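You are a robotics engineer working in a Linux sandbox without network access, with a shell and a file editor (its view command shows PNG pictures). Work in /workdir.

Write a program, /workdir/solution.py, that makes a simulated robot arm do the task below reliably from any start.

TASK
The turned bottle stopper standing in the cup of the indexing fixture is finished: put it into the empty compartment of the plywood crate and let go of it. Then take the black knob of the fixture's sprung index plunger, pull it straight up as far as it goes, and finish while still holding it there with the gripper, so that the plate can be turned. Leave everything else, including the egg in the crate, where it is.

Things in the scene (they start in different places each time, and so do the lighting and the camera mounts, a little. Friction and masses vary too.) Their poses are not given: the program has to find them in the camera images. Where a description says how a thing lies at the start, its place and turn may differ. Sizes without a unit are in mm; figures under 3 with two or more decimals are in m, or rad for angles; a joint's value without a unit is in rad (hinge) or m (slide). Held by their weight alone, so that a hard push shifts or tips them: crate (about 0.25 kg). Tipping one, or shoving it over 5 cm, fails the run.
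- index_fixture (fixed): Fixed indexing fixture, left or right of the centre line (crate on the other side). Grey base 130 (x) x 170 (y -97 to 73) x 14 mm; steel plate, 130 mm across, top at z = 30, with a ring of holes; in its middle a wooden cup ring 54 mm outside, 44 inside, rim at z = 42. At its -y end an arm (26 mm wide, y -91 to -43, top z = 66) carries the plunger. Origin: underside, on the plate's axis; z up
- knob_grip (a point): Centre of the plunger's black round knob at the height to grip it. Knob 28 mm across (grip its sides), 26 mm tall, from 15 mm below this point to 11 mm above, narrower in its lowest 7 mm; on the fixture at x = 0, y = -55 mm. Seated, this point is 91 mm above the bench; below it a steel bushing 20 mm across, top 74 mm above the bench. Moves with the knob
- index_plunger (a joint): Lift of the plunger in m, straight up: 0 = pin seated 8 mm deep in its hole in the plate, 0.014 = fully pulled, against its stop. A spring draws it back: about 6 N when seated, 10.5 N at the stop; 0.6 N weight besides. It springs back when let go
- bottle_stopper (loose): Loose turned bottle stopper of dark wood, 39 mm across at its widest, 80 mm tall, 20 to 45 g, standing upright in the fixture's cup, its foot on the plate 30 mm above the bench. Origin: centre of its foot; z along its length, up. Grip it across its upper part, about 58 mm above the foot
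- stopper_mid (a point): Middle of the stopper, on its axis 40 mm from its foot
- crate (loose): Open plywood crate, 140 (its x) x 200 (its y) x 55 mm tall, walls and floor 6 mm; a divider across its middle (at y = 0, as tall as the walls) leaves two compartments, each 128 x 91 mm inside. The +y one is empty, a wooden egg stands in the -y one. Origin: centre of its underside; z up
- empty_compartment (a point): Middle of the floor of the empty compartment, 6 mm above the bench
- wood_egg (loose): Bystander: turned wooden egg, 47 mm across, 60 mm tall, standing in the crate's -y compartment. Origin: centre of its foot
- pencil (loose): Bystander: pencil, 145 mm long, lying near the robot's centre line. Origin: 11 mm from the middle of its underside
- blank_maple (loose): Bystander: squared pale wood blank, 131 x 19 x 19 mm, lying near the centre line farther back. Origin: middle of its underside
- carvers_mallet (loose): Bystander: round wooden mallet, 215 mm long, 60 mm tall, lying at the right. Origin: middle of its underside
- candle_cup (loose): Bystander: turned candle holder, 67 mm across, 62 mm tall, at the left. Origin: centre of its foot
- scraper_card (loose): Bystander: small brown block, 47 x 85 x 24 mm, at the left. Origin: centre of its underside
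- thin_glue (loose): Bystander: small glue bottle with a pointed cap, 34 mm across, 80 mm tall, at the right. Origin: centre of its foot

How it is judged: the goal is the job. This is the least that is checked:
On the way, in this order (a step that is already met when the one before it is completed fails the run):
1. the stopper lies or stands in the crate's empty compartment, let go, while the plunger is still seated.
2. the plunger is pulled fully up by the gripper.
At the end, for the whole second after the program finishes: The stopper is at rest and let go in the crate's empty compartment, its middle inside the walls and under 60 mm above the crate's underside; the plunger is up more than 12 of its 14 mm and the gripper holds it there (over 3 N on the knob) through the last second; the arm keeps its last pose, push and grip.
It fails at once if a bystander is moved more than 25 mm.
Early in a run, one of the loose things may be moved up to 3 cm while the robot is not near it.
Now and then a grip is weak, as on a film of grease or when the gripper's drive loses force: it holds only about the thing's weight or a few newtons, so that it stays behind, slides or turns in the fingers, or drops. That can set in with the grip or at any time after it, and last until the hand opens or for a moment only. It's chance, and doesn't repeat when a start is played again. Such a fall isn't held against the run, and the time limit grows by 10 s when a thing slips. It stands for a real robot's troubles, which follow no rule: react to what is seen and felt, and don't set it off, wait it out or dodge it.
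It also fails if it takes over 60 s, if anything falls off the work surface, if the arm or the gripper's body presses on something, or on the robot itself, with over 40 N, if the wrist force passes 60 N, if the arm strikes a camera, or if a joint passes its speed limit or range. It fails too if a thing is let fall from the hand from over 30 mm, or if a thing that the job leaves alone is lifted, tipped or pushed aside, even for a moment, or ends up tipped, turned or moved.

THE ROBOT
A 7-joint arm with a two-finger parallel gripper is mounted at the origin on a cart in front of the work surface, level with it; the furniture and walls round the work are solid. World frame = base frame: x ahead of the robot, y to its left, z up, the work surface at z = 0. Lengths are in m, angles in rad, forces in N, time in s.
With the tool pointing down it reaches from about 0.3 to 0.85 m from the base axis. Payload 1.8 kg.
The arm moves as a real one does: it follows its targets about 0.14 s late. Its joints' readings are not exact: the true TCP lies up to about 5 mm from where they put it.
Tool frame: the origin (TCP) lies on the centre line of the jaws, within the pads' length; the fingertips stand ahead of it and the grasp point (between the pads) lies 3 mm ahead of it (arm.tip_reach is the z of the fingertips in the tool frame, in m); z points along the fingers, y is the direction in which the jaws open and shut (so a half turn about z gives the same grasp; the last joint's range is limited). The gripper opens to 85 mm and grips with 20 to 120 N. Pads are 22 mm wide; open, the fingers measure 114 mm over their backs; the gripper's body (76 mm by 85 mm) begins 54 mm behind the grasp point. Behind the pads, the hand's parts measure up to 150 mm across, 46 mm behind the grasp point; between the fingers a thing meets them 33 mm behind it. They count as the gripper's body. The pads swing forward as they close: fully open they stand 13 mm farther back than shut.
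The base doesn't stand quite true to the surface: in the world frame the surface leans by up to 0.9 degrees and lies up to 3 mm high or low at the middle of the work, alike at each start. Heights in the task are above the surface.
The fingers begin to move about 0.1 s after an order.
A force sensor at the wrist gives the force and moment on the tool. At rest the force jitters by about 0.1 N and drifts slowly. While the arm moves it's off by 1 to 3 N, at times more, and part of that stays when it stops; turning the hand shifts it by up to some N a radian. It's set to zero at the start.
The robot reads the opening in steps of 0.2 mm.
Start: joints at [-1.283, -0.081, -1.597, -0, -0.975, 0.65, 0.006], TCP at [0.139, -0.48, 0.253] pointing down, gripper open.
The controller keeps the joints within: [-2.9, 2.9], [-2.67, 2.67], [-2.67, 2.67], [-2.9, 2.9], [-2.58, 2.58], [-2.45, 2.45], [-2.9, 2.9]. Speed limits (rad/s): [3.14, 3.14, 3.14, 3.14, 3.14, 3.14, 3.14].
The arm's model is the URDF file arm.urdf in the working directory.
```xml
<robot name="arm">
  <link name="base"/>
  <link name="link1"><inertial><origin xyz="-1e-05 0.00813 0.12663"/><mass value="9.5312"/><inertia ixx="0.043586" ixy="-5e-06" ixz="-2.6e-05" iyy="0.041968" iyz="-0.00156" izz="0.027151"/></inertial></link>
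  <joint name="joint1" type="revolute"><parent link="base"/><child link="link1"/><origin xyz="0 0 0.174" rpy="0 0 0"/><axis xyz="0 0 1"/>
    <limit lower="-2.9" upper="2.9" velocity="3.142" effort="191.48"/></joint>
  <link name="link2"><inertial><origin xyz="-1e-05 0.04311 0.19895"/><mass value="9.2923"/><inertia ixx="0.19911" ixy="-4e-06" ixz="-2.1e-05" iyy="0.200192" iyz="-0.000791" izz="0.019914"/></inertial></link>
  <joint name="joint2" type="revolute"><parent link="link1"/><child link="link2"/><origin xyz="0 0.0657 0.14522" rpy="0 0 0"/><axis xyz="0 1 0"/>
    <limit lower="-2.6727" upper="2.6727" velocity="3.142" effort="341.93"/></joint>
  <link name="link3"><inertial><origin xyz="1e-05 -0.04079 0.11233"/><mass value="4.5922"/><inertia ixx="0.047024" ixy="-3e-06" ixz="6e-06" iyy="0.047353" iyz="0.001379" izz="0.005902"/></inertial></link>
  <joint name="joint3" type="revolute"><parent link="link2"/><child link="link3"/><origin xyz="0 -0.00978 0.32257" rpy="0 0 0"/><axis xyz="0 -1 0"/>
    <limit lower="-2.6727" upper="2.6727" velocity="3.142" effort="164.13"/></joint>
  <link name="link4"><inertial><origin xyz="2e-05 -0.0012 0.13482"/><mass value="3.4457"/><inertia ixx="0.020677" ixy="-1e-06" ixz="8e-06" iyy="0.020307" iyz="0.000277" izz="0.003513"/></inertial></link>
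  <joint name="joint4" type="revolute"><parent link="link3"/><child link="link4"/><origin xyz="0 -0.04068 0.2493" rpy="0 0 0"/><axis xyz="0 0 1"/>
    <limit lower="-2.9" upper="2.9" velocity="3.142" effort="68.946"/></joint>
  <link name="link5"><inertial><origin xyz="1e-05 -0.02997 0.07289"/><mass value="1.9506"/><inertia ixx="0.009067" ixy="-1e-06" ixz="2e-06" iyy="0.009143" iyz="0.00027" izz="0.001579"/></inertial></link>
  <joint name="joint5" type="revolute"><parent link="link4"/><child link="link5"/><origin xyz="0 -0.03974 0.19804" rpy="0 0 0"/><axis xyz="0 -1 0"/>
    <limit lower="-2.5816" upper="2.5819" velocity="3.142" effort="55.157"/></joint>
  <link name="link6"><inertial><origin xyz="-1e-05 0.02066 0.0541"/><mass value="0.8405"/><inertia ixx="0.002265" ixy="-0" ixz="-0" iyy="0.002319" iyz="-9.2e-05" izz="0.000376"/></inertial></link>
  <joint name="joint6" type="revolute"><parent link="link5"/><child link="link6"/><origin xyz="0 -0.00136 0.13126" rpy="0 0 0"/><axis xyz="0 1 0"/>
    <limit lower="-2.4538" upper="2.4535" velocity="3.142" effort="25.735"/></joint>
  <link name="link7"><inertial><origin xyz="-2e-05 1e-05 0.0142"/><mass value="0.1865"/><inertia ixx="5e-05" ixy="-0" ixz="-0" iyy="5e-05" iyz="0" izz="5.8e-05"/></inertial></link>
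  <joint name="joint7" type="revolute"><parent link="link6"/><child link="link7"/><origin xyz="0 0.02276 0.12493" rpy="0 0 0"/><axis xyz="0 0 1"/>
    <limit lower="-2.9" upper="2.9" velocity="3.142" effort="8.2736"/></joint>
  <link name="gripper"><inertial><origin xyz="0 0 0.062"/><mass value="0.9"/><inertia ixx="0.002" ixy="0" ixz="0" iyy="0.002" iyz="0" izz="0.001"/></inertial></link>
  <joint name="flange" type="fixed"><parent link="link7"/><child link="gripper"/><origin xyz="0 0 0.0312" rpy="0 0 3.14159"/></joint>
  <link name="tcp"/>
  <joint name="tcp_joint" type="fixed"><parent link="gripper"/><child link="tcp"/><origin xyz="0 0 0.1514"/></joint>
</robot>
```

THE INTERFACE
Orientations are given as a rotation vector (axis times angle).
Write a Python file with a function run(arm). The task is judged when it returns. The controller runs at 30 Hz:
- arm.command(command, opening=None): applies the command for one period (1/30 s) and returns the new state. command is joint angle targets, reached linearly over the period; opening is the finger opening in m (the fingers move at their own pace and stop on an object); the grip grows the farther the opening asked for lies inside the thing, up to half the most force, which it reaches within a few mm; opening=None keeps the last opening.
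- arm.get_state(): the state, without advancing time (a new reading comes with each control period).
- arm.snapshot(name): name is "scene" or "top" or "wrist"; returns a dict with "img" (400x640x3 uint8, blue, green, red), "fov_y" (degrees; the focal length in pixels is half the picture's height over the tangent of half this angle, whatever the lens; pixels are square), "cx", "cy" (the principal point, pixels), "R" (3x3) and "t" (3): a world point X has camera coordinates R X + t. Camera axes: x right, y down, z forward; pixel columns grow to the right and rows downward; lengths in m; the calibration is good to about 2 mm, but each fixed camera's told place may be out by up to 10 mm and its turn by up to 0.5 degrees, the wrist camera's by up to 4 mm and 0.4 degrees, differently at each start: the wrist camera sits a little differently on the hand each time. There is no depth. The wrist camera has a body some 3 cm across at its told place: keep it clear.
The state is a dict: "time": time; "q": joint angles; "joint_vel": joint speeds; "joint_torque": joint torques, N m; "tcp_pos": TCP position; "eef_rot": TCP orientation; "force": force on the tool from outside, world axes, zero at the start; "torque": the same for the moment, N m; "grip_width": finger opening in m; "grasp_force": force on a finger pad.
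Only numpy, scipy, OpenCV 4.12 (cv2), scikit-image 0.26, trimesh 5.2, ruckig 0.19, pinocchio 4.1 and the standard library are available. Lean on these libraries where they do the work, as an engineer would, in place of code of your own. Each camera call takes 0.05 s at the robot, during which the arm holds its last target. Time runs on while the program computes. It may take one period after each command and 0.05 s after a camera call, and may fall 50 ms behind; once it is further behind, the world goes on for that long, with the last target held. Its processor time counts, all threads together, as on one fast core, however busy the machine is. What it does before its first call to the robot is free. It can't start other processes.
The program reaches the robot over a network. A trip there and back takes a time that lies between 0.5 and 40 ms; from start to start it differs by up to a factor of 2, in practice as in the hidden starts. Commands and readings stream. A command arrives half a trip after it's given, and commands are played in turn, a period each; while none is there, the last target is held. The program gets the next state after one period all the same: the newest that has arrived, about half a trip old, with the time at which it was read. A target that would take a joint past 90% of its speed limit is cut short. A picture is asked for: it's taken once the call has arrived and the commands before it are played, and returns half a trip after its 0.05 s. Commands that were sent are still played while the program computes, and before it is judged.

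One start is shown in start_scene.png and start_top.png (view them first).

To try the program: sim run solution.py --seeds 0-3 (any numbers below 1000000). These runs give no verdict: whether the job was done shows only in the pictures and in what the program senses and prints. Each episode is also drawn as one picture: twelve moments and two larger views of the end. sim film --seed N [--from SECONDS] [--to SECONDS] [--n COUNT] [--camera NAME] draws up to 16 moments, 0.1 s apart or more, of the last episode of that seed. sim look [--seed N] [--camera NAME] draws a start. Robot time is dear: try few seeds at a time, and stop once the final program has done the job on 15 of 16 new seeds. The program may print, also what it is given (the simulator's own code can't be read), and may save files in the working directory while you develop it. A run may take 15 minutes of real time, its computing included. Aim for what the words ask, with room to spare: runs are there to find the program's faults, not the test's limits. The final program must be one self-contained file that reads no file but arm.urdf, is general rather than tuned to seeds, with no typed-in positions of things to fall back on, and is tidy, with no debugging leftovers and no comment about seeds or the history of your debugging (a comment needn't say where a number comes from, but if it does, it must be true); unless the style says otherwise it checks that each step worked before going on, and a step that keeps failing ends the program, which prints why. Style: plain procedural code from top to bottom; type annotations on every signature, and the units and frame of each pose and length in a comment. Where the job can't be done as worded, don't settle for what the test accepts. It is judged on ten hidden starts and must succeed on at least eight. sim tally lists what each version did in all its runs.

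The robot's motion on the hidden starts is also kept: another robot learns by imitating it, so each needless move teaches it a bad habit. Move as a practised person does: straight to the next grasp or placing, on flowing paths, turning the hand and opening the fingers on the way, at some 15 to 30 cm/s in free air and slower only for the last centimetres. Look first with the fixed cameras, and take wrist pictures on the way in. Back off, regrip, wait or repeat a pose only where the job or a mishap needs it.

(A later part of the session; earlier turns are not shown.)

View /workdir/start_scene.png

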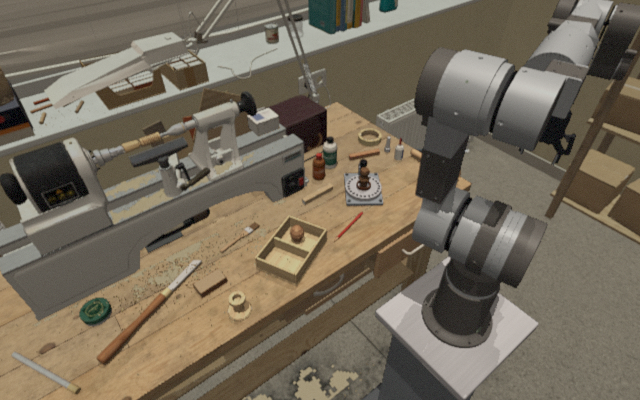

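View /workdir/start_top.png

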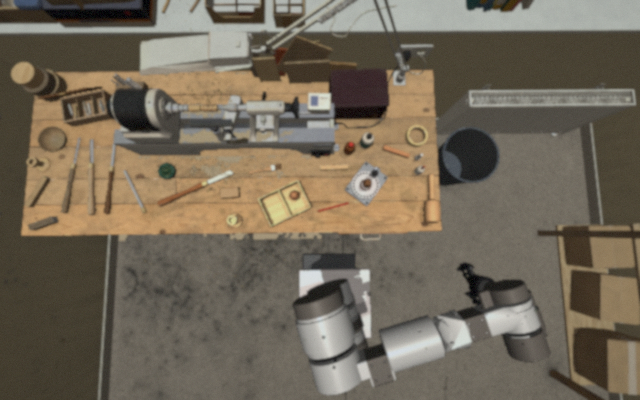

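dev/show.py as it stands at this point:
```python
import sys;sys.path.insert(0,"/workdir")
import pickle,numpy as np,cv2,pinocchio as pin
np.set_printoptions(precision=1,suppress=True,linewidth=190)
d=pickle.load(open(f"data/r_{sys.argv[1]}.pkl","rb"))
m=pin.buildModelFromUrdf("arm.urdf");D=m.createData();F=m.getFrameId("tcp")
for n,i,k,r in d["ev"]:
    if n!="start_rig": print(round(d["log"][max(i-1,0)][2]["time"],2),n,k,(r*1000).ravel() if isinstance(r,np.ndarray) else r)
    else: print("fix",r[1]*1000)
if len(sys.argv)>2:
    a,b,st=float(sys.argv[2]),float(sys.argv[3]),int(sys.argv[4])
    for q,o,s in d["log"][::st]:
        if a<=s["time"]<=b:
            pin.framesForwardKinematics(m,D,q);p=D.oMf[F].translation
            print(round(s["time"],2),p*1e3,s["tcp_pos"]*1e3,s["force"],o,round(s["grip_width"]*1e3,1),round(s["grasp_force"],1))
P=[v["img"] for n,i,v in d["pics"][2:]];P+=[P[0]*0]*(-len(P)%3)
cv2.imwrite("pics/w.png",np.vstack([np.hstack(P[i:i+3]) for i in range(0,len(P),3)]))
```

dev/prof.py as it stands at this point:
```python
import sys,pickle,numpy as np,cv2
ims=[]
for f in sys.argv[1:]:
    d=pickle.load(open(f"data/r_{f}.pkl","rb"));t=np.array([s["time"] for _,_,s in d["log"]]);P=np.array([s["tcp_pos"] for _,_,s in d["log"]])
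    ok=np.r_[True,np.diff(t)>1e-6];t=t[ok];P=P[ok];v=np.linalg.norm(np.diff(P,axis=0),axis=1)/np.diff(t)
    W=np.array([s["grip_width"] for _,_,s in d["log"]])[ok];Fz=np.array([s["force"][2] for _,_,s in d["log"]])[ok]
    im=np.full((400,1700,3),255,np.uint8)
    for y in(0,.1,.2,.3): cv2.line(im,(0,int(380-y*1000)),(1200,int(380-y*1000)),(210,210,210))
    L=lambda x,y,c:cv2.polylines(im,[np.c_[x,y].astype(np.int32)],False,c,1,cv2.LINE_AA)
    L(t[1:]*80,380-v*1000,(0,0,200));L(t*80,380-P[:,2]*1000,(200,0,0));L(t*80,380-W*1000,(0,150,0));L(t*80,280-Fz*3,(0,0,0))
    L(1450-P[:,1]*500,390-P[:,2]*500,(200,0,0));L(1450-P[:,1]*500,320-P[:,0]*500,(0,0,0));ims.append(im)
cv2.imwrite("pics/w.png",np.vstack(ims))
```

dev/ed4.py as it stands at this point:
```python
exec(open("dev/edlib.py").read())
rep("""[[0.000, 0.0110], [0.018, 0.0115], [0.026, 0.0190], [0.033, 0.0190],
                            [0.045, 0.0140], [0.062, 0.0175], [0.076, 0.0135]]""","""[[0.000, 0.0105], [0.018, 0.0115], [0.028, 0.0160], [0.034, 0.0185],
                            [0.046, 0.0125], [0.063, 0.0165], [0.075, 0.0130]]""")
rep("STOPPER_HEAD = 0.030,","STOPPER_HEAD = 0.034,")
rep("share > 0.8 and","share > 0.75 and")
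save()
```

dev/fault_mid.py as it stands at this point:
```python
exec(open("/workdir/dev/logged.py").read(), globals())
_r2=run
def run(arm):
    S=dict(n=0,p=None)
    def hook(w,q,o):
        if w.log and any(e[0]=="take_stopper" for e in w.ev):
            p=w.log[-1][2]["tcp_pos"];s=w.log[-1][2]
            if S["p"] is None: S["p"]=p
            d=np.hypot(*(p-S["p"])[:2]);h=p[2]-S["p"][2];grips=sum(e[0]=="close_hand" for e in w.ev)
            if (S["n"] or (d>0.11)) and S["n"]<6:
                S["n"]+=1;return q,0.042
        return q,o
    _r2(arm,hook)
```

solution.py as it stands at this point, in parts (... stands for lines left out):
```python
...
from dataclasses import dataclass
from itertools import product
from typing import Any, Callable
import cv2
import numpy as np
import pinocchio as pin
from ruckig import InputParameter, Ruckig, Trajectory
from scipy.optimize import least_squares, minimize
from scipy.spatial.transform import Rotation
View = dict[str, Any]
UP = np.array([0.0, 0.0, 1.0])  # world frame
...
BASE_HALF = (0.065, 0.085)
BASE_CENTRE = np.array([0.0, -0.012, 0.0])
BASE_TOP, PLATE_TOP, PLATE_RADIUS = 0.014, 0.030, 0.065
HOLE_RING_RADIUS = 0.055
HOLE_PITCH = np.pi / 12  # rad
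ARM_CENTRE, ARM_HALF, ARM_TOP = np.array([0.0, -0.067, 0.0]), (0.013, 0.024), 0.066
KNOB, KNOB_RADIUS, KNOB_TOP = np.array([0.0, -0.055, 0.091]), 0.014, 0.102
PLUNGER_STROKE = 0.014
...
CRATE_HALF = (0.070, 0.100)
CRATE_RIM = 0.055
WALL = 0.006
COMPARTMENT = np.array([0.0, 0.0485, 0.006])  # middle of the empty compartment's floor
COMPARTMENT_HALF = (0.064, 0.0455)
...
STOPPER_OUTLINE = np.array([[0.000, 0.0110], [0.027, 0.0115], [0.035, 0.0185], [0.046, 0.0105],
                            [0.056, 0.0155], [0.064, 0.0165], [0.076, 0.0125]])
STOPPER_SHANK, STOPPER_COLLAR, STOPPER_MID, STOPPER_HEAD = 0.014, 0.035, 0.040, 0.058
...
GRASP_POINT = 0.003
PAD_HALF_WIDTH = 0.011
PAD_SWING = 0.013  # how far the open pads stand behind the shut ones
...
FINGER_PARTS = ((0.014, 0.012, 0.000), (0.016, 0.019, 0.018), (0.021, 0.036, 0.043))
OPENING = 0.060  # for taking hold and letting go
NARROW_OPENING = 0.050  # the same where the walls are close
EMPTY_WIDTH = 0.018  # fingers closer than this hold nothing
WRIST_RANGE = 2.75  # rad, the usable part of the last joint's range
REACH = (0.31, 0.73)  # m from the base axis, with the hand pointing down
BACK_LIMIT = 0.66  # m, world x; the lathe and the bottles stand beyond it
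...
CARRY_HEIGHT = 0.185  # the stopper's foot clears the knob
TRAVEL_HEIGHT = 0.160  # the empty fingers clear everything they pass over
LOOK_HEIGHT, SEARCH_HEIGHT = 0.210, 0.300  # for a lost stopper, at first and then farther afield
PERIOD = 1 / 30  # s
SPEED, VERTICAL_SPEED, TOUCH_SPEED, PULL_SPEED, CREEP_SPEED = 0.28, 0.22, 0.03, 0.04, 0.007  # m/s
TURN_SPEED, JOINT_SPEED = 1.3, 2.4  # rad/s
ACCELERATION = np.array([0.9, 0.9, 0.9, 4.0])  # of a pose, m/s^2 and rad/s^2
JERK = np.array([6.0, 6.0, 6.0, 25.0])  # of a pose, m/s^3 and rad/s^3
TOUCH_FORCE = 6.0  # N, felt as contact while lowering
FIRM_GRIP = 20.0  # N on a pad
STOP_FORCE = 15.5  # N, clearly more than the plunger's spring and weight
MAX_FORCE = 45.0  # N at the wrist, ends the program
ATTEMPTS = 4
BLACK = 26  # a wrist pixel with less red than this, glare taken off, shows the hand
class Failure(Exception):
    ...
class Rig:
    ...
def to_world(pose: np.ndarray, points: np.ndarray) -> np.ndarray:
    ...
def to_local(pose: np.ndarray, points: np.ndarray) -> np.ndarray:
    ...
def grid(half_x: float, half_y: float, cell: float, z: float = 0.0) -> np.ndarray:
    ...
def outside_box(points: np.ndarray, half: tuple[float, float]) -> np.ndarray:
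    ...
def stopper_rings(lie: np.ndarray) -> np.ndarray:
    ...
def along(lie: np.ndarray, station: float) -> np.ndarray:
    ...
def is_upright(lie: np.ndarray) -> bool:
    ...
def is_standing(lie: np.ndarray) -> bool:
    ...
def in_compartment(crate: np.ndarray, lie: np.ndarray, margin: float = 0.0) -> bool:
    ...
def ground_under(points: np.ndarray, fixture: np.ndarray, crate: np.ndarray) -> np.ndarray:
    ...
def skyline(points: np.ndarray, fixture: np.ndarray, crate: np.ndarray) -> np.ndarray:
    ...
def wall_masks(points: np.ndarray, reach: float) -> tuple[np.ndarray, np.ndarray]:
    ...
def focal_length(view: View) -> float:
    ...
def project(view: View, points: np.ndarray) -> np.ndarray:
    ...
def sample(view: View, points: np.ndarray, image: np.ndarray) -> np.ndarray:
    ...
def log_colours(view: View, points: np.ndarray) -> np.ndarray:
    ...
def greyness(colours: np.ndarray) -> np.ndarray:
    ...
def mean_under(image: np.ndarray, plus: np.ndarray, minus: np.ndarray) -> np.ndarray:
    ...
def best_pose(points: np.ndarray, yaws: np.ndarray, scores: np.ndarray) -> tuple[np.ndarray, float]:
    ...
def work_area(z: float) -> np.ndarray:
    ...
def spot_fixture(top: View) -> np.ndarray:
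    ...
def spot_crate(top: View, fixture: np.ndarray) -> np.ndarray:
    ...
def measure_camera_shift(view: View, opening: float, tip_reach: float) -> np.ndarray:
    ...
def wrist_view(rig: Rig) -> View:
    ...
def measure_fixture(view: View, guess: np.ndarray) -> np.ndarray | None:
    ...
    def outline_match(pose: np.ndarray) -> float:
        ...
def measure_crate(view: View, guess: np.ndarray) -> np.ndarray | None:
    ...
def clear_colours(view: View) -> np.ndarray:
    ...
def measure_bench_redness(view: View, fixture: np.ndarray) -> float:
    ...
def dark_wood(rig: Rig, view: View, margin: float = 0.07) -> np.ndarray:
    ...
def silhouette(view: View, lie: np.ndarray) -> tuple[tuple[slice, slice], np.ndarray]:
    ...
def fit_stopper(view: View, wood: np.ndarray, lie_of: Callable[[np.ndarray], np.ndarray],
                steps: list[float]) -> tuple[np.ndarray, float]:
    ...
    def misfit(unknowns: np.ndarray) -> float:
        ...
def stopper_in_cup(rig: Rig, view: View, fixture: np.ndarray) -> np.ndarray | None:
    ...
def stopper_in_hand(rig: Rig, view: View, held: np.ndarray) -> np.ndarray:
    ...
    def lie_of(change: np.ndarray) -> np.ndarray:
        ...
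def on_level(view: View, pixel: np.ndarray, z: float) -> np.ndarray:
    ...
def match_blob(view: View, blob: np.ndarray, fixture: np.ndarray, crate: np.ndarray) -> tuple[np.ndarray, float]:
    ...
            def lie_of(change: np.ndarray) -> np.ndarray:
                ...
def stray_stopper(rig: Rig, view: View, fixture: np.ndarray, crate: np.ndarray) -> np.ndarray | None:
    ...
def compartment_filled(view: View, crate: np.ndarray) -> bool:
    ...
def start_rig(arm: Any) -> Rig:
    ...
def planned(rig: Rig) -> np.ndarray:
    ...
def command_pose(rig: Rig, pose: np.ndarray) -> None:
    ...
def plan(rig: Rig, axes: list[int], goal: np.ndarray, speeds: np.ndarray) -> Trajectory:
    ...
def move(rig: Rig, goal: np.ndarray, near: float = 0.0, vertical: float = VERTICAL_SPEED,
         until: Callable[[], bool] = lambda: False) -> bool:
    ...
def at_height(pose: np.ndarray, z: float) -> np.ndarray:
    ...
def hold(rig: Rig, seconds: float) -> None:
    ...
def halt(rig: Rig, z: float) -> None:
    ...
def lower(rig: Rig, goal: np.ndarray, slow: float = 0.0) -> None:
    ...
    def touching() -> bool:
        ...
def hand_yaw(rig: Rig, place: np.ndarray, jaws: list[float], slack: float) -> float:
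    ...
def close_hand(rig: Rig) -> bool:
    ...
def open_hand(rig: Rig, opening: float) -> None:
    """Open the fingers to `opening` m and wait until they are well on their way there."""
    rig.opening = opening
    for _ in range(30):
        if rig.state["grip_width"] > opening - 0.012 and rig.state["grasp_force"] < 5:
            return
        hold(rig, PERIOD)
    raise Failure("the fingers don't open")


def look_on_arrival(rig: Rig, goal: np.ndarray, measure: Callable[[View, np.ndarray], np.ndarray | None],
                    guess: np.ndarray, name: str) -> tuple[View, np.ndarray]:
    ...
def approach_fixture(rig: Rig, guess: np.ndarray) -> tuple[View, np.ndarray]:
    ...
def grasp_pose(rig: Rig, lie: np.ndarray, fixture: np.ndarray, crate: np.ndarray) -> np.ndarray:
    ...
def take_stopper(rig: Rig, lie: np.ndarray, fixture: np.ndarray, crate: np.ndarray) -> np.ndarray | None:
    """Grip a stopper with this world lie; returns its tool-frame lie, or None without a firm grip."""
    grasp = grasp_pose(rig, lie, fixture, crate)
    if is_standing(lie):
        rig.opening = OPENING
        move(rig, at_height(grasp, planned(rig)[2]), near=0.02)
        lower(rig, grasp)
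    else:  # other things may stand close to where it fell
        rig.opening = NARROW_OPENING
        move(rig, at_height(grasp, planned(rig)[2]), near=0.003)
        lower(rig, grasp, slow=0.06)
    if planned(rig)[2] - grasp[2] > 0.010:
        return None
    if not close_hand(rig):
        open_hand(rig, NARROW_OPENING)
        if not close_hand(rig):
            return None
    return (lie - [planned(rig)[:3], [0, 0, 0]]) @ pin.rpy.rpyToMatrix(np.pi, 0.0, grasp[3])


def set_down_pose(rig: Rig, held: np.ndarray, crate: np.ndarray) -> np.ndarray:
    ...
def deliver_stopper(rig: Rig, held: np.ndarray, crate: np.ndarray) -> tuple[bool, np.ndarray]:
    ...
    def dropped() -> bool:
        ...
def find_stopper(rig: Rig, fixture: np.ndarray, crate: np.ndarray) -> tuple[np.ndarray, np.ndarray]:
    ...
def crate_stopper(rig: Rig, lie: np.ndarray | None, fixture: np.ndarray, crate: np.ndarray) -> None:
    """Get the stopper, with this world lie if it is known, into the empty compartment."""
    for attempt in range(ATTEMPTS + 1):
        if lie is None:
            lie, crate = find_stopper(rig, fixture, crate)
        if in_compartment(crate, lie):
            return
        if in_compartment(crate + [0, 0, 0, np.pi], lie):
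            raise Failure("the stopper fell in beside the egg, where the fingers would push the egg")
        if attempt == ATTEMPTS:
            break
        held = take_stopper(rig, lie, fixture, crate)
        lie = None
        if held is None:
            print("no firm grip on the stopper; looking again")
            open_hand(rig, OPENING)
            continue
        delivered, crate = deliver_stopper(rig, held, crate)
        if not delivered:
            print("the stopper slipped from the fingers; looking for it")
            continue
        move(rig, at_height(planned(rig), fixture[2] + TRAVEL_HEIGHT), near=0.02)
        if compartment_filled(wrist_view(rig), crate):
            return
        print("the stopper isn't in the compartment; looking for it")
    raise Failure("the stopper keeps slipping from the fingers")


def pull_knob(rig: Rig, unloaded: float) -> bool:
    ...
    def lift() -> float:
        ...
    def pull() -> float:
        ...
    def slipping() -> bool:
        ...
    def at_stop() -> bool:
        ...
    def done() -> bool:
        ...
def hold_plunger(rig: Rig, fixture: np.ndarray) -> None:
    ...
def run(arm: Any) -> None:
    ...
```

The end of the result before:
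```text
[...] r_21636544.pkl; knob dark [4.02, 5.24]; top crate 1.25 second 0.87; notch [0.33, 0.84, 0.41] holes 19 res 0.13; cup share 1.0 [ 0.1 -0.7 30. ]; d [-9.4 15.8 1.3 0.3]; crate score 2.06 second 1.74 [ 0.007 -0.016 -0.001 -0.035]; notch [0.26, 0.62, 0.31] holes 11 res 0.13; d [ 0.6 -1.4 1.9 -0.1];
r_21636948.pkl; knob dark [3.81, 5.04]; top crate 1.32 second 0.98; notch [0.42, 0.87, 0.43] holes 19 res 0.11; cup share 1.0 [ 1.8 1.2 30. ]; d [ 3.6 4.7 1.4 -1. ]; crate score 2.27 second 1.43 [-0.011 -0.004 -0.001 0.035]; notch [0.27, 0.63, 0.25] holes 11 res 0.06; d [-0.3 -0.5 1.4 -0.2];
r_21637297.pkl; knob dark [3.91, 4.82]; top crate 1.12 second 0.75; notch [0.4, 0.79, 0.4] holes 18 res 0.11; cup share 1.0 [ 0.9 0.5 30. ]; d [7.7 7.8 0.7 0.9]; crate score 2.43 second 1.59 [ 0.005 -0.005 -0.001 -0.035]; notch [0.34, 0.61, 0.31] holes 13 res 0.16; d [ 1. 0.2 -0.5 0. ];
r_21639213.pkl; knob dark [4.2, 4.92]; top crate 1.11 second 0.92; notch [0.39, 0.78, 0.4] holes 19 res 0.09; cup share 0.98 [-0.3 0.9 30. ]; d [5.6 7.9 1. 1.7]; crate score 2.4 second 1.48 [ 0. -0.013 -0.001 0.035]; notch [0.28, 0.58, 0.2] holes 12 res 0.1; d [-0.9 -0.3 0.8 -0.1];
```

```bash
cd /workdir; python3 dev/show.py 21639213 2.5 6.5 2; python3 dev/prof.py 21639213 21636544 21634234; cp pics/w.png pics/w2.png; python3 - <<'E'
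import cv2,glob,numpy as np
fs=[sorted(glob.glob(f"pics/film_*_{s}.png"))[-1] for s in range(200,208)]
T=[cv2.resize(cv2.imread(f)[675:],None,fx=.8,fy=.8) for f in fs]
cv2.imwrite("pics/w.png",np.vstack([np.hstack(T[i:i+2]) for i in range(0,8,2)]))
E
```

View /workdir/pics/w.png

View /workdir/pics/w2.png

```text
fix [ 0.2 -3.1 -0.9]
0.32 spot_fixture 2 [ 446.1  127.8    0.  -174.5]
0.32 spot_crate 2 [ 521.6 -288.1    1.   349.1]
2.88 measure_fixture 3 [ 451.7  135.7    1.  -144.8]
2.88 measure_bench_redness 3 0.3107215166091919
2.88 stopper_in_cup 3 [ 451.5  136.7   31.     0.     0.  1000. ]
3.87 lower 3 None
4.23 close_hand 3 True
4.23 take_stopper 3 [    0.    -0.    61.     0.     0. -1000.]
4.23 set_down_pose 3 [  505.   -242.5    68.  -1427.7]
5.47 stopper_in_cup 4 [ 448.2  133.9   31.     0.     0.  1000. ]
6.52 lower 4 None
6.88 close_hand 4 True
6.88 take_stopper 4 [   -0.     0.    61.     0.     0. -1000.]
6.88 set_down_pose 4 [  505.   -242.5    68.  -1427.7]
8.95 measure_crate 5 [ 521.9 -300.7    1.   384. ]
8.95 stopper_in_hand 5 [   5.6    0.    56.4  -20.1    0.  -999.8]
8.95 set_down_pose 5 [  502.9  -251.     63.6 -1389.8]
10.37 lower 5 None
11.13 compartment_filled 6 True
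12.62 measure_fixture 7 [ 450.7  135.4    1.8 -145.8]
13.43 lower 7 None
13.79 close_hand 7 True
15.09 pull_knob 7 True
2.52 [388.7  25.8 192.3] [367.4 -14.1 196.6] [0.6 0.2 0.4] None 85.4 0.0
2.58 [396.7  42.5 190.5] [375.2   2.4 194.8] [0.3 1.  0.4] None 85.4 0.0
2.65 [404.6  59.1 188.7] [383.1  18.9 193. ] [-0.3 -0.6  0.6] None 85.4 0.0
2.72 [412.6  75.8 186.9] [390.9  35.5 191.3] [0.2 0.2 0.9] None 85.4 0.0
2.78 [420.5  92.1 185.4] [398.8  52.  189.5] [ 0.1 -0.3  0.2] None 85.4 0.0
2.85 [428.5 106.4 185. ] [406.6  68.5 187.7] [0.9 0.3 0.1] None 85.4 0.0
3.0 [436.2 117.3 185. ] [423.9 101.8 184.8] [ 1.4  1.6 -0.1] 0.06 85.4 0.0
3.07 [442.6 125.1 185. ] [427.4 108.4 184.1] [ 0.3 -0.5 -0.5] 0.06 85.4 0.0
3.13 [446.9 131.3 184. ] [431.3 114.8 184.4] [ 0.1 -0.1 -0.1] 0.06 81.0 0.0
3.2 [450.1 135.3 180.4] [437.5 121.7 184.8] [0.3 0.1 0.8] 0.06 72.1 0.0
3.27 [451.4 136.6 172.9] [442.7 128.1 184. ] [0.2 0.5 0.4] 0.06 62.7 0.0
3.33 [451.5 136.7 161.5] [447.  132.8 181.1] [0.9 0.8 1.1] 0.06 60.0 0.0
3.4 [451.5 136.7 147.7] [449.9 135.5 175.1] [ 0.2  0.3 -0.3] 0.06 60.0 0.0
3.47 [451.5 136.7 133.1] [453.3 137.1 167.7] [0.8 0.4 0.9] 0.06 60.0 0.0
3.53 [451.5 136.7 118.8] [455.3 137.8 156.2] [1.3 1.  0.6] 0.06 60.0 0.0
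3.6 [451.5 136.7 106.7] [453.3 137.2 140.4] [-0.2  0.5  0.1] 0.06 60.0 0.0
3.67 [451.5 136.7  98.2] [451.4 136.7 124.6] [-0.6  0.   0.4] 0.06 60.0 0.0
3.73 [451.5 136.7  93.6] [450.6 136.4 111.3] [ 0.1  0.5 -0.3] 0.06 60.0 0.0
3.8 [451.5 136.7  92.1] [450.1 136.3 101.4] [ 0.4  0.4 -0.7] 0.06 60.0 0.0
3.87 [451.5 136.7  92. ] [450.2 136.2  95.6] [-0.6  0.6 -1.3] 0.06 60.0 0.0
3.93 [451.5 136.7  92. ] [450.9 136.3  93.3] [ 0.4  0.3 -0.4] 0.0 60.0 0.0
4.0 [451.5 136.7  92. ] [451.8 136.7  93.1] [0.3 0.  0.1] 0.0 59.4 0.0
4.07 [451.5 136.7  92. ] [452.5 136.9  93.3] [0.2 0.2 0.2] 0.0 50.6 0.0
4.13 [451.5 136.7  92. ] [452.4 136.9  93.1] [-0.1  0.2  0.4] 0.0 40.5 0.2
4.2 [451.5 136.7  92. ] [453.1 137.   94. ] [ 0.5 -0.9  1.4] 0.0 34.4 60.1
4.27 [451.5 136.7  92. ] [453.6 137.3  93.6] [0.6 0.7 1.5] 0.0 34.4 60.2
4.33 [451.5 136.7  93. ] [453.5 137.2  93.5] [ 0.1 -0.2  5.3] 0.0 34.4 60.8
4.4 [451.5 136.7  96.6] [453.6 137.3  93.6] [0.2 0.1 5.5] 0.0 34.4 59.1
4.47 [451.5 136.7 104.1] [453.2 137.2  93.2] [0.5 0.2 2.1] 0.0 36.2 10.8
4.53 [451.5 136.7 115.4] [452.3 136.8  92.9] [ 1.5  0.3 -0.6] 0.0 36.6 7.5
4.6 [451.5 136.7 129.3] [447.4 135.4  95.6] [-0.8  0.3 -1.8] 0.0 36.4 3.2
4.67 [451.5 136.7 143.9] [445.8 134.9 105.2] [-0.9 -0.2 -1.8] 0.0 35.3 3.7
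4.73 [451.5 136.6 158.2] [449.1 135.9 120.7] [0.3 0.1 1. ] 0.0 32.4 3.8
4.8 [452.5 135.7 170.5] [451.8 136.7 137.5] [1.1 0.5 0.3] 0.0 21.9 0.0
4.87 [454.5 132.1 179.4] [452.6 137.  153. ] [0.8 0.3 0.7] 0.06 11.0 0.0
4.93 [455.9 126.  185.1] [453.4 137.2 166.2] [-0.3  1.6  0.4] 0.06 0.9 0.0
5.0 [455.9 118.9 189.6] [455.  135.2 176.3] [-0.2  1.   0.8] 0.06 5.0 0.0
5.07 [455.5 112.8 194.4] [456.  129.7 182.8] [ 0.9 -0.3  0.2] 0.06 14.7 0.0
5.13 [455.1 109.3 200.5] [455.3 122.7 187.1] [-0.2  0.3 -0. ] 0.06 24.7 0.0
5.2 [454.7 109.7 206.2] [454.4 116.  191.5] [ 0.5 -0.2 -0.1] 0.06 34.8 0.0
5.27 [454.3 113.8 209.8] [454.1 111.7 197.3] [ 0.8 -0.9 -0.1] 0.06 44.7 0.0
5.33 [453.9 120.3 210.9] [454.6 110.8 203.5] [-0.2 -0.6  0.4] 0.06 54.5 0.0
5.4 [453.5 127.3 211. ] [455.4 112.2 208.4] [ 0.3 -0.9  0.7] 0.06 60.0 0.0
5.47 [453.1 133.2 211. ] [455.3 116.9 210.8] [0.5 0.  0.6] 0.06 60.0 0.0
5.62 [452.4 136.  210.7] [454.2 129.9 213. ] [-0.1  1.   0.7] 0.06 60.0 0.0
5.68 [450.8 136.  208.6] [453.5 132.1 211.9] [ 0.5 -0.2 -0.5] 0.06 60.0 0.0
5.75 [449.  134.7 203.1] [452.4 134.5 211.2] [-0.2  0.4 -0.1] 0.06 60.0 0.0
5.82 [448.2 134.  193.6] [452.5 135.4 211.3] [1.  0.6 1.2] 0.06 60.0 0.0
5.88 [448.2 133.9 180.8] [450.6 134.9 206.9] [0.2 0.6 2.1] 0.06 60.0 0.0
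5.95 [448.2 133.9 166.4] [448.7 134.3 197. ] [0.2 0.1 0.2] 0.06 60.0 0.0
6.02 [448.2 133.9 151.7] [448.2 134.3 186.5] [-0.7 -0.6  0.6] 0.06 60.0 0.0
6.08 [448.2 133.9 137. ] [449.3 134.5 173.5] [0.3 0.3 0.6] 0.06 60.0 0.0
6.15 [448.2 133.9 122.6] [448.3 134.3 158. ] [0.3 0.3 0.3] 0.06 60.0 0.0
6.22 [448.2 133.9 109.7] [447.6 134.  142.4] [-0.7  0.7  0.8] 0.06 60.0 0.0
6.28 [448.2 133.9 100.1] [447.5 134.  127.7] [0.6 0.4 0. ] 0.06 60.0 0.0
6.35 [448.2 133.9  94.4] [447.2 133.9 114.3] [ 0.4  0.5 -0.6] 0.06 60.0 0.0
6.42 [448.2 133.9  92.3] [446.7 133.8 103.6] [ 0.1  0.7 -0.5] 0.06 60.0 0.0
6.48 [448.2 133.9  92. ] [446.5 133.7  96.7] [ 0.3  0.7 -0.9] 0.06 60.0 0.0
```

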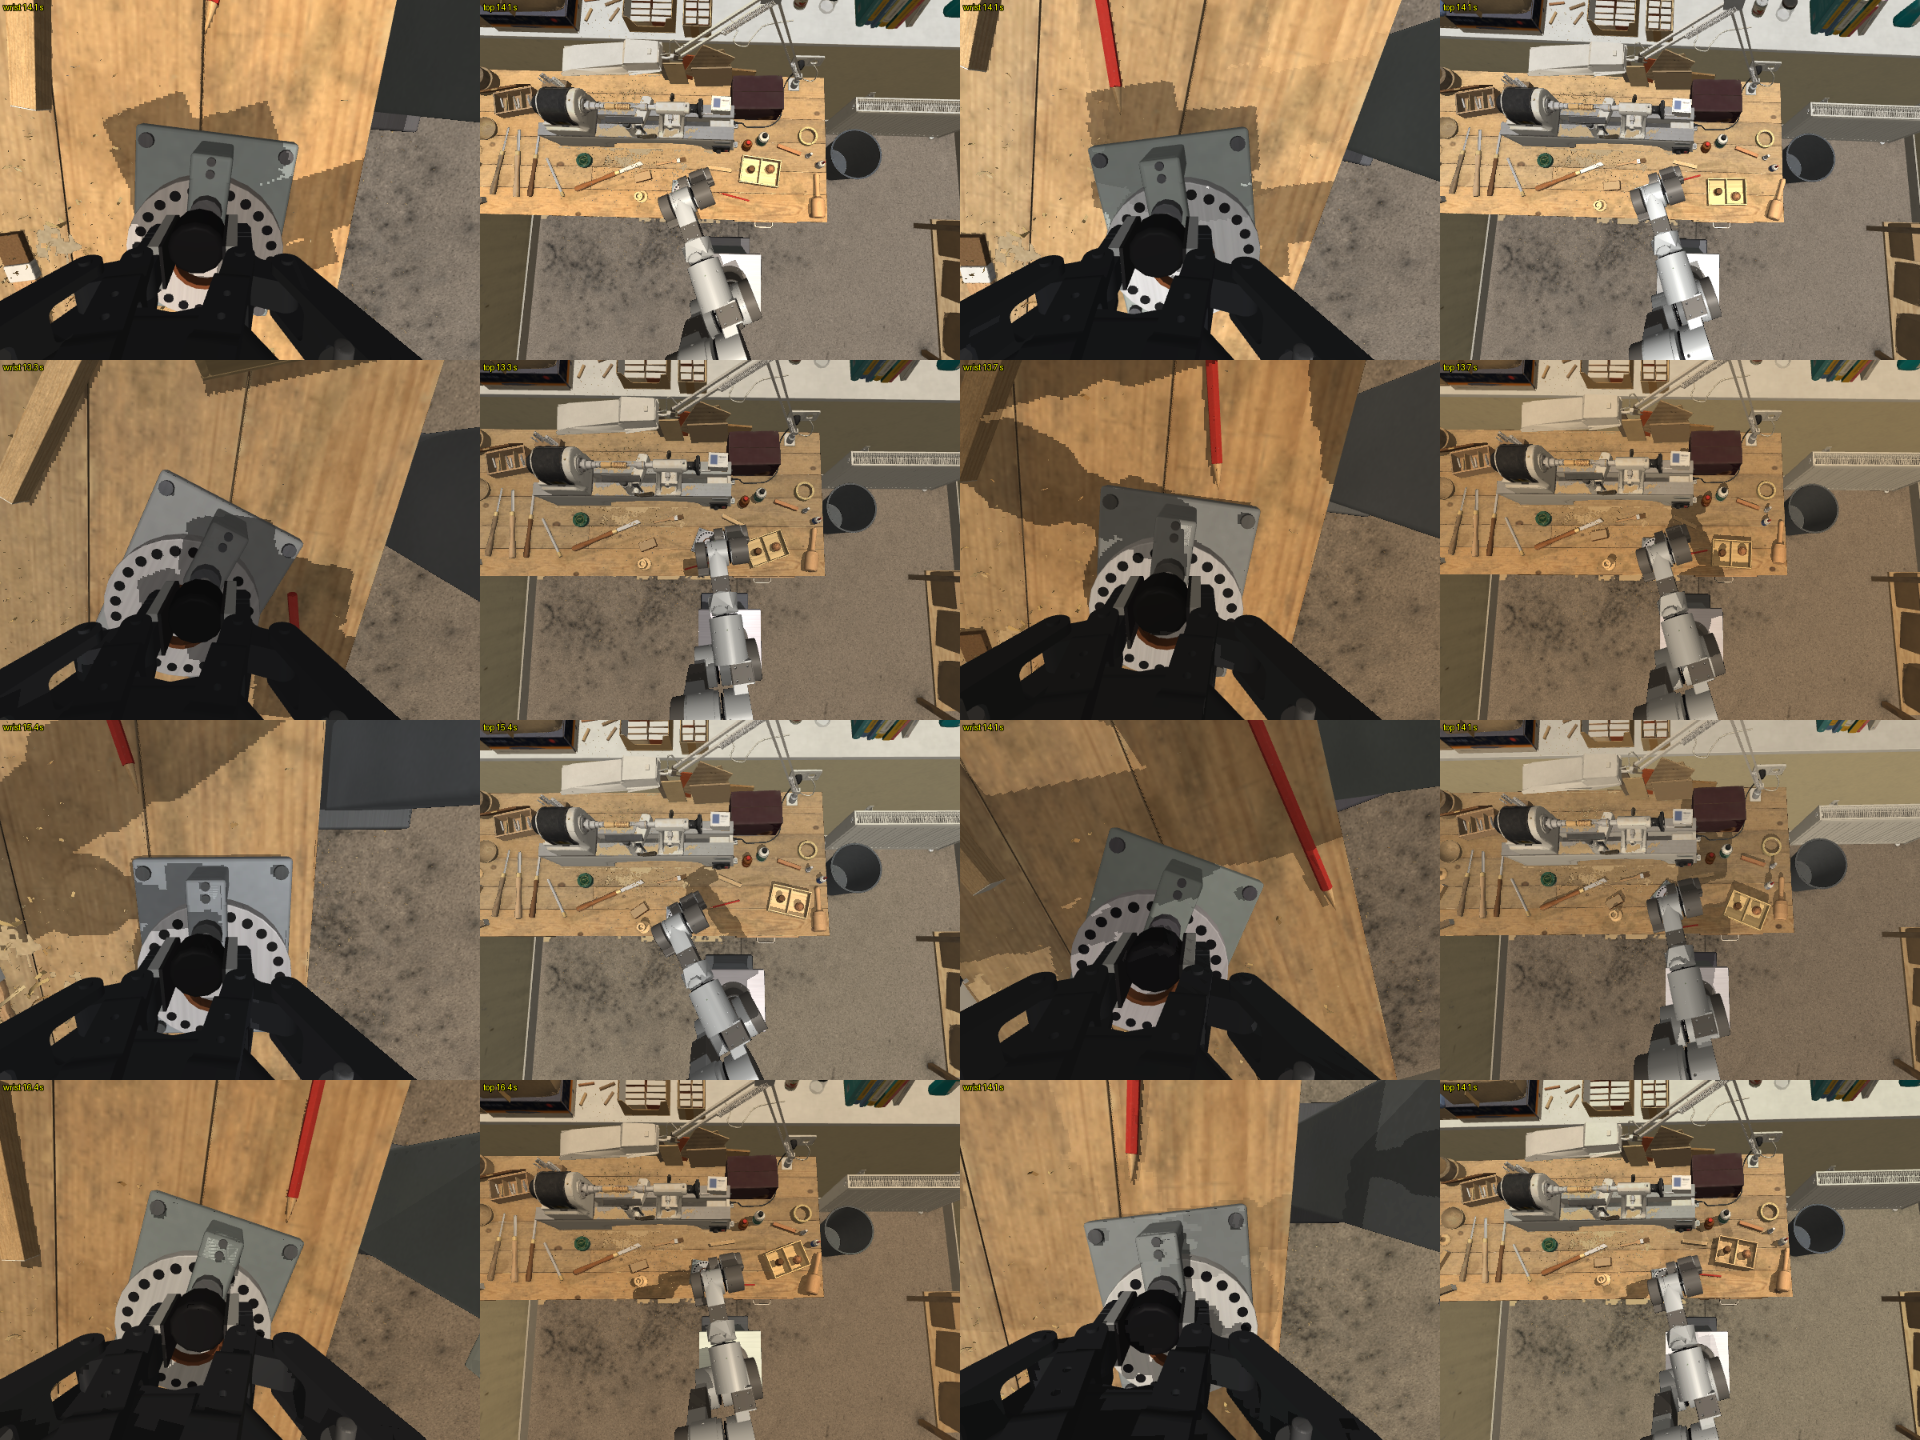

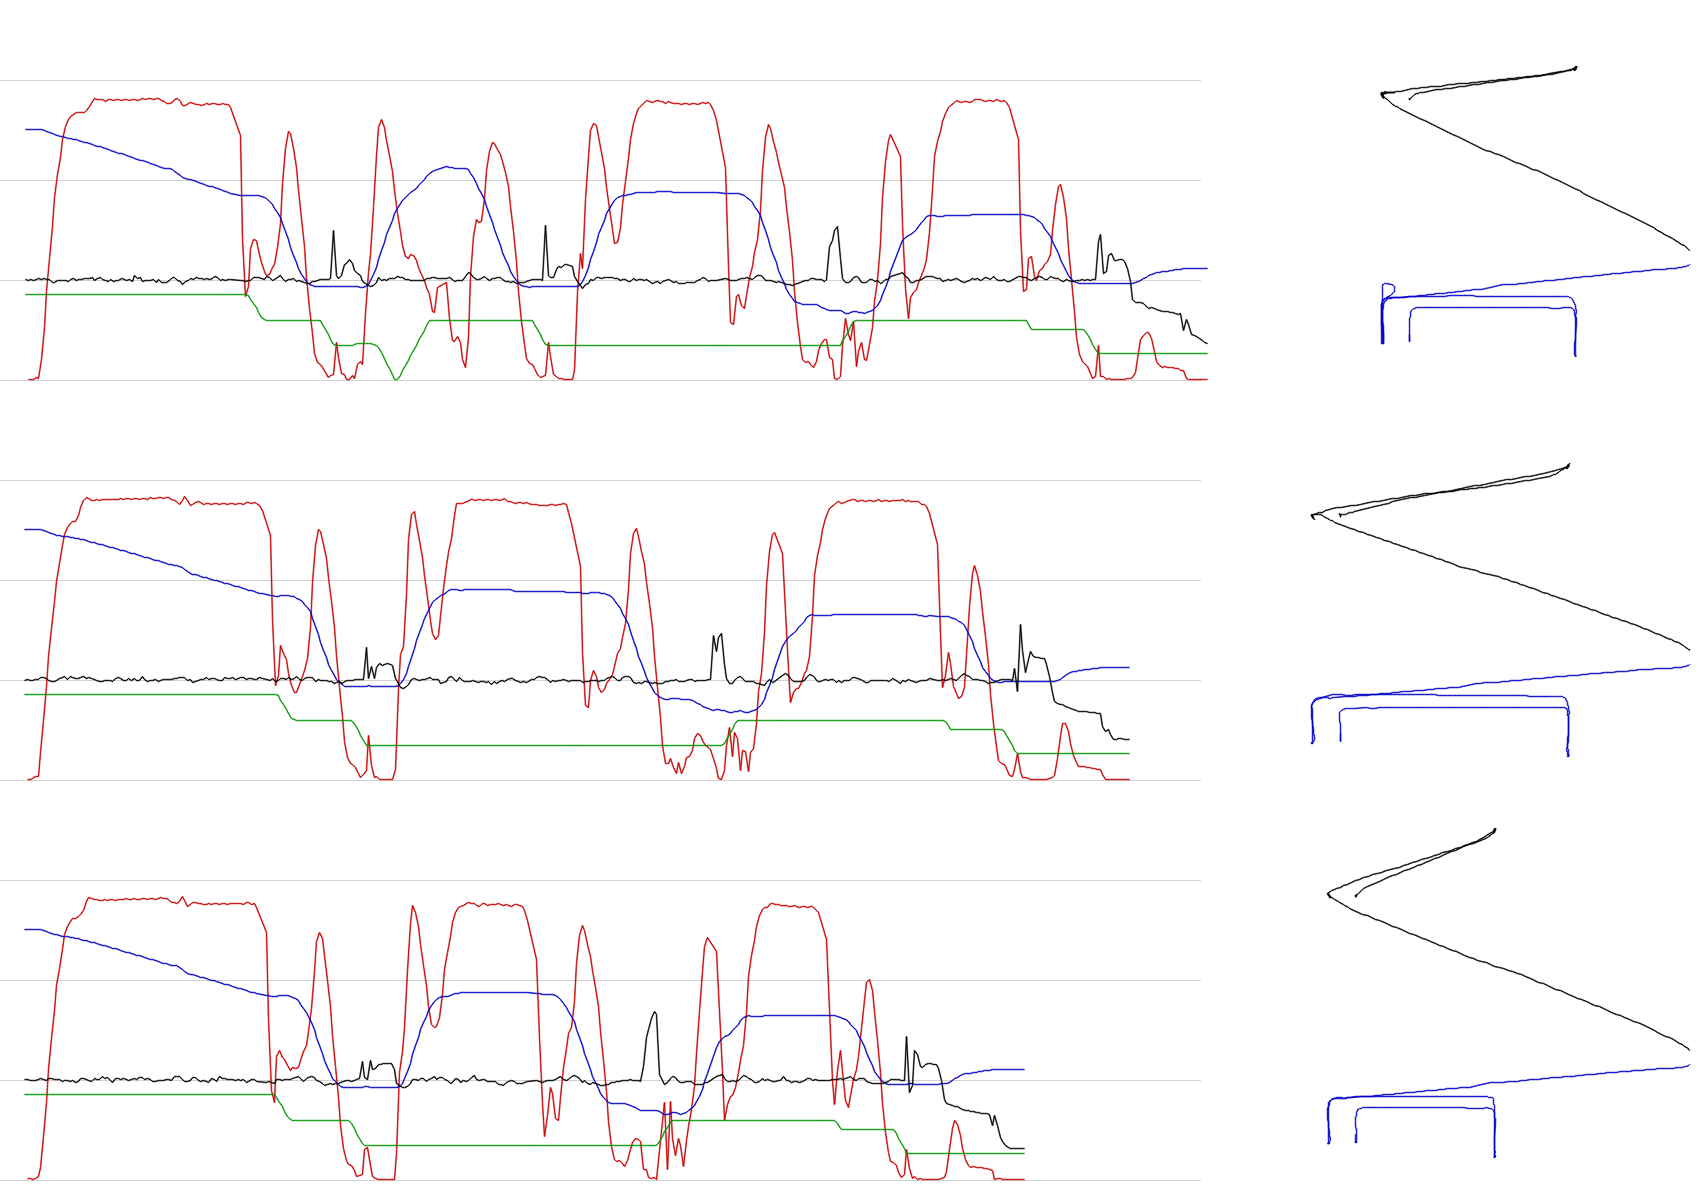

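```bash
cd /workdir; cat > dev/ed11.py <<'E'
exec(open("dev/edlib.py").read())
rep('''    if not close_hand(rig):
        open_hand(rig, NARROW_OPENING)
        if not close_hand(rig):
            return None
    return (lie - [planned(rig)[:3], [0, 0, 0]]) @ pin.rpy.rpyToMatrix(np.pi, 0.0, grasp[3])
''','''    grasp = planned(rig)
    lifted = at_height(grasp, fixture[2] + CARRY_HEIGHT)
    for _ in range(2):
        # The arm lags: over the first 0.025 m ordered the stopper is still on its support.
        if close_hand(rig) and move(rig, lifted, near=lifted[2] - grasp[2] - 0.025,
                                    until=lambda: rig.state["grasp_force"] < FIRM_GRIP):
            return (lie - [grasp[:3], [0, 0, 0]]) @ pin.rpy.rpyToMatrix(np.pi, 0.0, grasp[3])
        print("no firm grip on the stopper; opening the hand to take it again")
        halt(rig, grasp[2])
        open_hand(rig, NARROW_OPENING)
    return None
''')
rep('''"""Grip a stopper with this world lie; returns its tool-frame lie, or None without a firm grip."""''','''"""Grip a stopper with this world lie and start to lift it.
    Returns its tool-frame lie, or None without a firm grip."""''')
rep('''            print("no firm grip on the stopper; looking again")
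            open_hand(rig, OPENING)
''','''            print("the stopper wasn't taken; looking for it")
''')
rep("opening - 0.012","opening - 0.008")
save()
E
python3 dev/ed11.py; cat > dev/fault_weak.py <<'E'
exec(open("/workdir/dev/logged.py").read(), globals())
_r2=run
def run(arm):
    S=dict(n=0)
    def hook(w,q,o):
        if any(e[0]=="close_hand" for e in w.ev):
            S["n"]+=1
            if 3<=S["n"]<10 and o==0: return q,0.0375
        return q,o
    _r2(arm,hook)
E
sim run dev/fault_weak.py --seeds 1,109 | tee /tmp/o; python3 dev/show.py $(grep -o 'r_[0-9]*' /tmp/o | head -1 | cut -c3-) 3.2 5.6 2
```

```text
seed 1: ran (15.35 s, 0.17 s of it while the program computed)
  peaks (forces smoothed over 0.04 s; joint_speed as a share of its limit): {'wrist_N': 22.6, 'joint_speed': 0.2}
  printed:
    no firm grip on the stopper; opening the hand to take it again
    done: the stopper is in the crate and the plunger is held against its stop
    r_21652113.pkl pics 6 end F [  4.6  -3.  -22.1] 0.0261
seed 109: ran (16.43 s, 0.2 s of it while the program computed)
  peaks (forces smoothed over 0.04 s; joint_speed as a share of its limit): {'wrist_N': 19.89, 'joint_speed': 0.19}
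  printed:
    no firm grip on the stopper; opening the hand to take it again
    done: the stopper is in the crate and the plunger is held against its stop
    r_21652311.pkl pics 6 end F [  4.8  -2.8 -19. ] 0.0263
seed 1 drawn, picture: /workdir/pics/film_56_1.png
seed 109 drawn, picture: /workdir/pics/film_56_109.png
2 run
fix [-2.2  0.4 -2.2]
0.35 spot_fixture 2 [ 554.9 -185.1    0.   436.3]
0.35 spot_crate 2 [488.  194.6   2.  -87.3]
2.28 measure_fixture 3 [ 566.9 -194.6    2.   445.8]
2.28 measure_bench_redness 3 0.30488020181655884
2.28 stopper_in_cup 3 [ 566.5 -194.9   32.     0.     0.  1000. ]
3.27 lower 3 None
3.67 close_hand 3 True
4.43 close_hand 3 True
4.77 take_stopper 3 [    0.    -0.    61.     0.     0. -1000.]
4.77 set_down_pose 3 [  492.2   242.9    69.  -1461.6]
6.7 measure_crate 4 [484.8 204.9   2.  -87.3]
6.7 stopper_in_hand 4 [    0.    -0.    61.     0.     0. -1000.]
6.7 set_down_pose 4 [  489.1   253.2    69.  -1452.3]
8.45 lower 4 None
9.25 compartment_filled 5 True
11.33 measure_fixture 6 [ 567.  -194.4    1.2  446. ]
12.15 lower 6 None
12.52 close_hand 6 True
14.02 pull_knob 6 True
3.23 [ 566.5 -194.9   93. ] [ 565.3 -193.9   99.1] [ 0.3  0.4 -1.6] 0.06 60.0 0.0
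3.3 [ 566.5 -194.9   93. ] [ 565.7 -194.2   95.2] [-0.2  0.1 -0.7] 0.0 60.0 0.0
3.37 [ 566.5 -194.9   93. ] [ 566.5 -194.7   94.3] [-0.2  0.3 -0.2] 0.0 60.0 0.0
3.43 [ 566.5 -194.9   93. ] [ 567.4 -195.1   94.5] [0.1 0.2 0.2] 0.0 56.5 0.0
3.5 [ 566.5 -194.9   93. ] [ 567.7 -195.2   94.6] [0.3 0.4 0.1] 0.0 46.7 0.0
3.57 [ 566.5 -194.9   93. ] [ 567.3 -195.2   94.3] [0.1 0.3 4.2] 0.0 36.8 6.4
3.63 [ 566.5 -194.9   93. ] [ 568.6 -195.7   95.3] [ 1.6 -0.2  0.5] 0.0 34.6 59.7
3.7 [ 566.5 -194.9   93. ] [ 568.2 -195.6   94.8] [0.4 0.1 0.4] 0.0 34.6 59.9
3.77 [ 566.5 -194.9   94. ] [ 568.2 -195.6   94.8] [ 0.1 -0.   4.7] 0.0375 34.6 60.5
3.83 [ 566.5 -194.9   97.6] [ 568.2 -195.6   94.8] [ 0.2 -0.   5.4] 0.0375 34.6 60.6
3.9 [ 566.5 -194.9  105.1] [ 567.8 -195.4   94.4] [0.1 0.2 0.6] 0.0375 37.0 3.8
3.97 [ 566.5 -194.9   93. ] [ 567.4 -195.3   93.9] [ 1.2 -0.1  0.5] 0.05 37.5 1.0
4.03 [ 566.5 -194.9   93. ] [ 566.  -194.8   94.1] [-0.9  0.5 -0.1] 0.05 37.5 0.9
4.1 [ 566.5 -194.9   93. ] [ 566.1 -194.7   93.7] [ 0.2  0.4 -0.4] 0.05 45.8 0.0
4.17 [ 566.5 -194.9   93. ] [ 566.3 -194.9   94. ] [ 0.1  0.1 -0. ] 0.0 49.9 0.0
4.23 [ 566.5 -194.9   93. ] [ 566.2 -194.8   94.1] [0.  0.1 0.1] 0.0 50.0 0.0
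4.3 [ 566.5 -194.9   93. ] [ 566.1 -194.8   93.8] [ 0.2  0.2 -0.3] 0.0 41.8 0.0
4.37 [ 566.5 -194.9   93. ] [ 566.6 -195.1   94.7] [-0.6  0.1  1.3] 0.0 34.6 59.7
4.43 [ 566.5 -194.9   93. ] [ 567.2 -195.1   94.2] [-1.1 -0.2 23. ] 0.0 34.6 63.7
4.5 [ 566.5 -194.9   93.3] [ 566.9 -195.2   94.3] [0.2 0.1 3.5] 0.0 34.6 60.1
4.57 [ 566.5 -194.9   95.3] [ 566.9 -195.2   94.3] [-0.1 -0.3  2.9] 0.0 34.6 60.1
4.63 [ 566.5 -194.9  100.8] [ 566.9 -195.2   94.3] [ 0.1 -0.   3.4] 0.0 34.6 60.1
4.7 [ 566.5 -194.9  110.3] [ 566.9 -195.2   94.3] [-0.4 -0.5  3.6] 0.0 34.6 60.1
4.77 [ 566.5 -194.9  123.1] [ 565.9 -194.8   94.4] [ 2.3 -0.6 -0.8] 0.0 34.6 59.7
4.83 [ 566.5 -194.9  137.6] [ 560.  -192.6   97.5] [-1.3  0.8 -2.7] 0.0 34.6 59.6
4.9 [ 566.5 -194.9  152.2] [ 560.4 -192.9  109.4] [-0.9  0.6 -1.9] 0.0 34.6 59.7
4.97 [ 566.2 -194.6  165.7] [ 564.7 -194.3  127. ] [ 0.3 -0.9 -0.1] 0.0 34.6 59.7
5.03 [ 564.4 -192.5  176.4] [ 567.2 -195.2  144.6] [ 0.2 -0.3  0.9] 0.0 34.6 59.7
5.1 [ 561.8 -187.   183.2] [ 567.5 -195.3  159.7] [0.6 0.5 0.3] 0.0 34.6 59.7
5.17 [ 559.1 -177.5  186.3] [ 566.  -194.8  171.5] [ 0.4 -0.3  0.7] 0.0 34.6 59.7
5.23 [ 556.5 -164.   187. ] [ 563.1 -192.2  180. ] [-0.3 -0.4 -0.5] 0.0 34.6 59.7
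5.3 [ 553.9 -147.3  187. ] [ 562.6 -184.9  186.9] [ 0.2 -1.5  0.7] 0.0 34.6 59.7
5.37 [ 551.2 -129.1  187. ] [ 561.5 -173.   190.6] [ 0.4 -1.   0.8] 0.0 34.6 59.7
5.43 [ 548.6 -110.7  187. ] [ 557.9 -157.5  190.6] [ 0.1 -0.7 -1.1] 0.0 34.6 59.7
5.5 [546.  -92.3 187. ] [ 554.6 -140.1  190.4] [-0.1 -0.7 -0.3] 0.0 34.6 59.7
5.57 [543.3 -73.9 187. ] [ 551.6 -121.8  190.7] [1.5 0.5 0.4] 0.0 34.6 59.7
```

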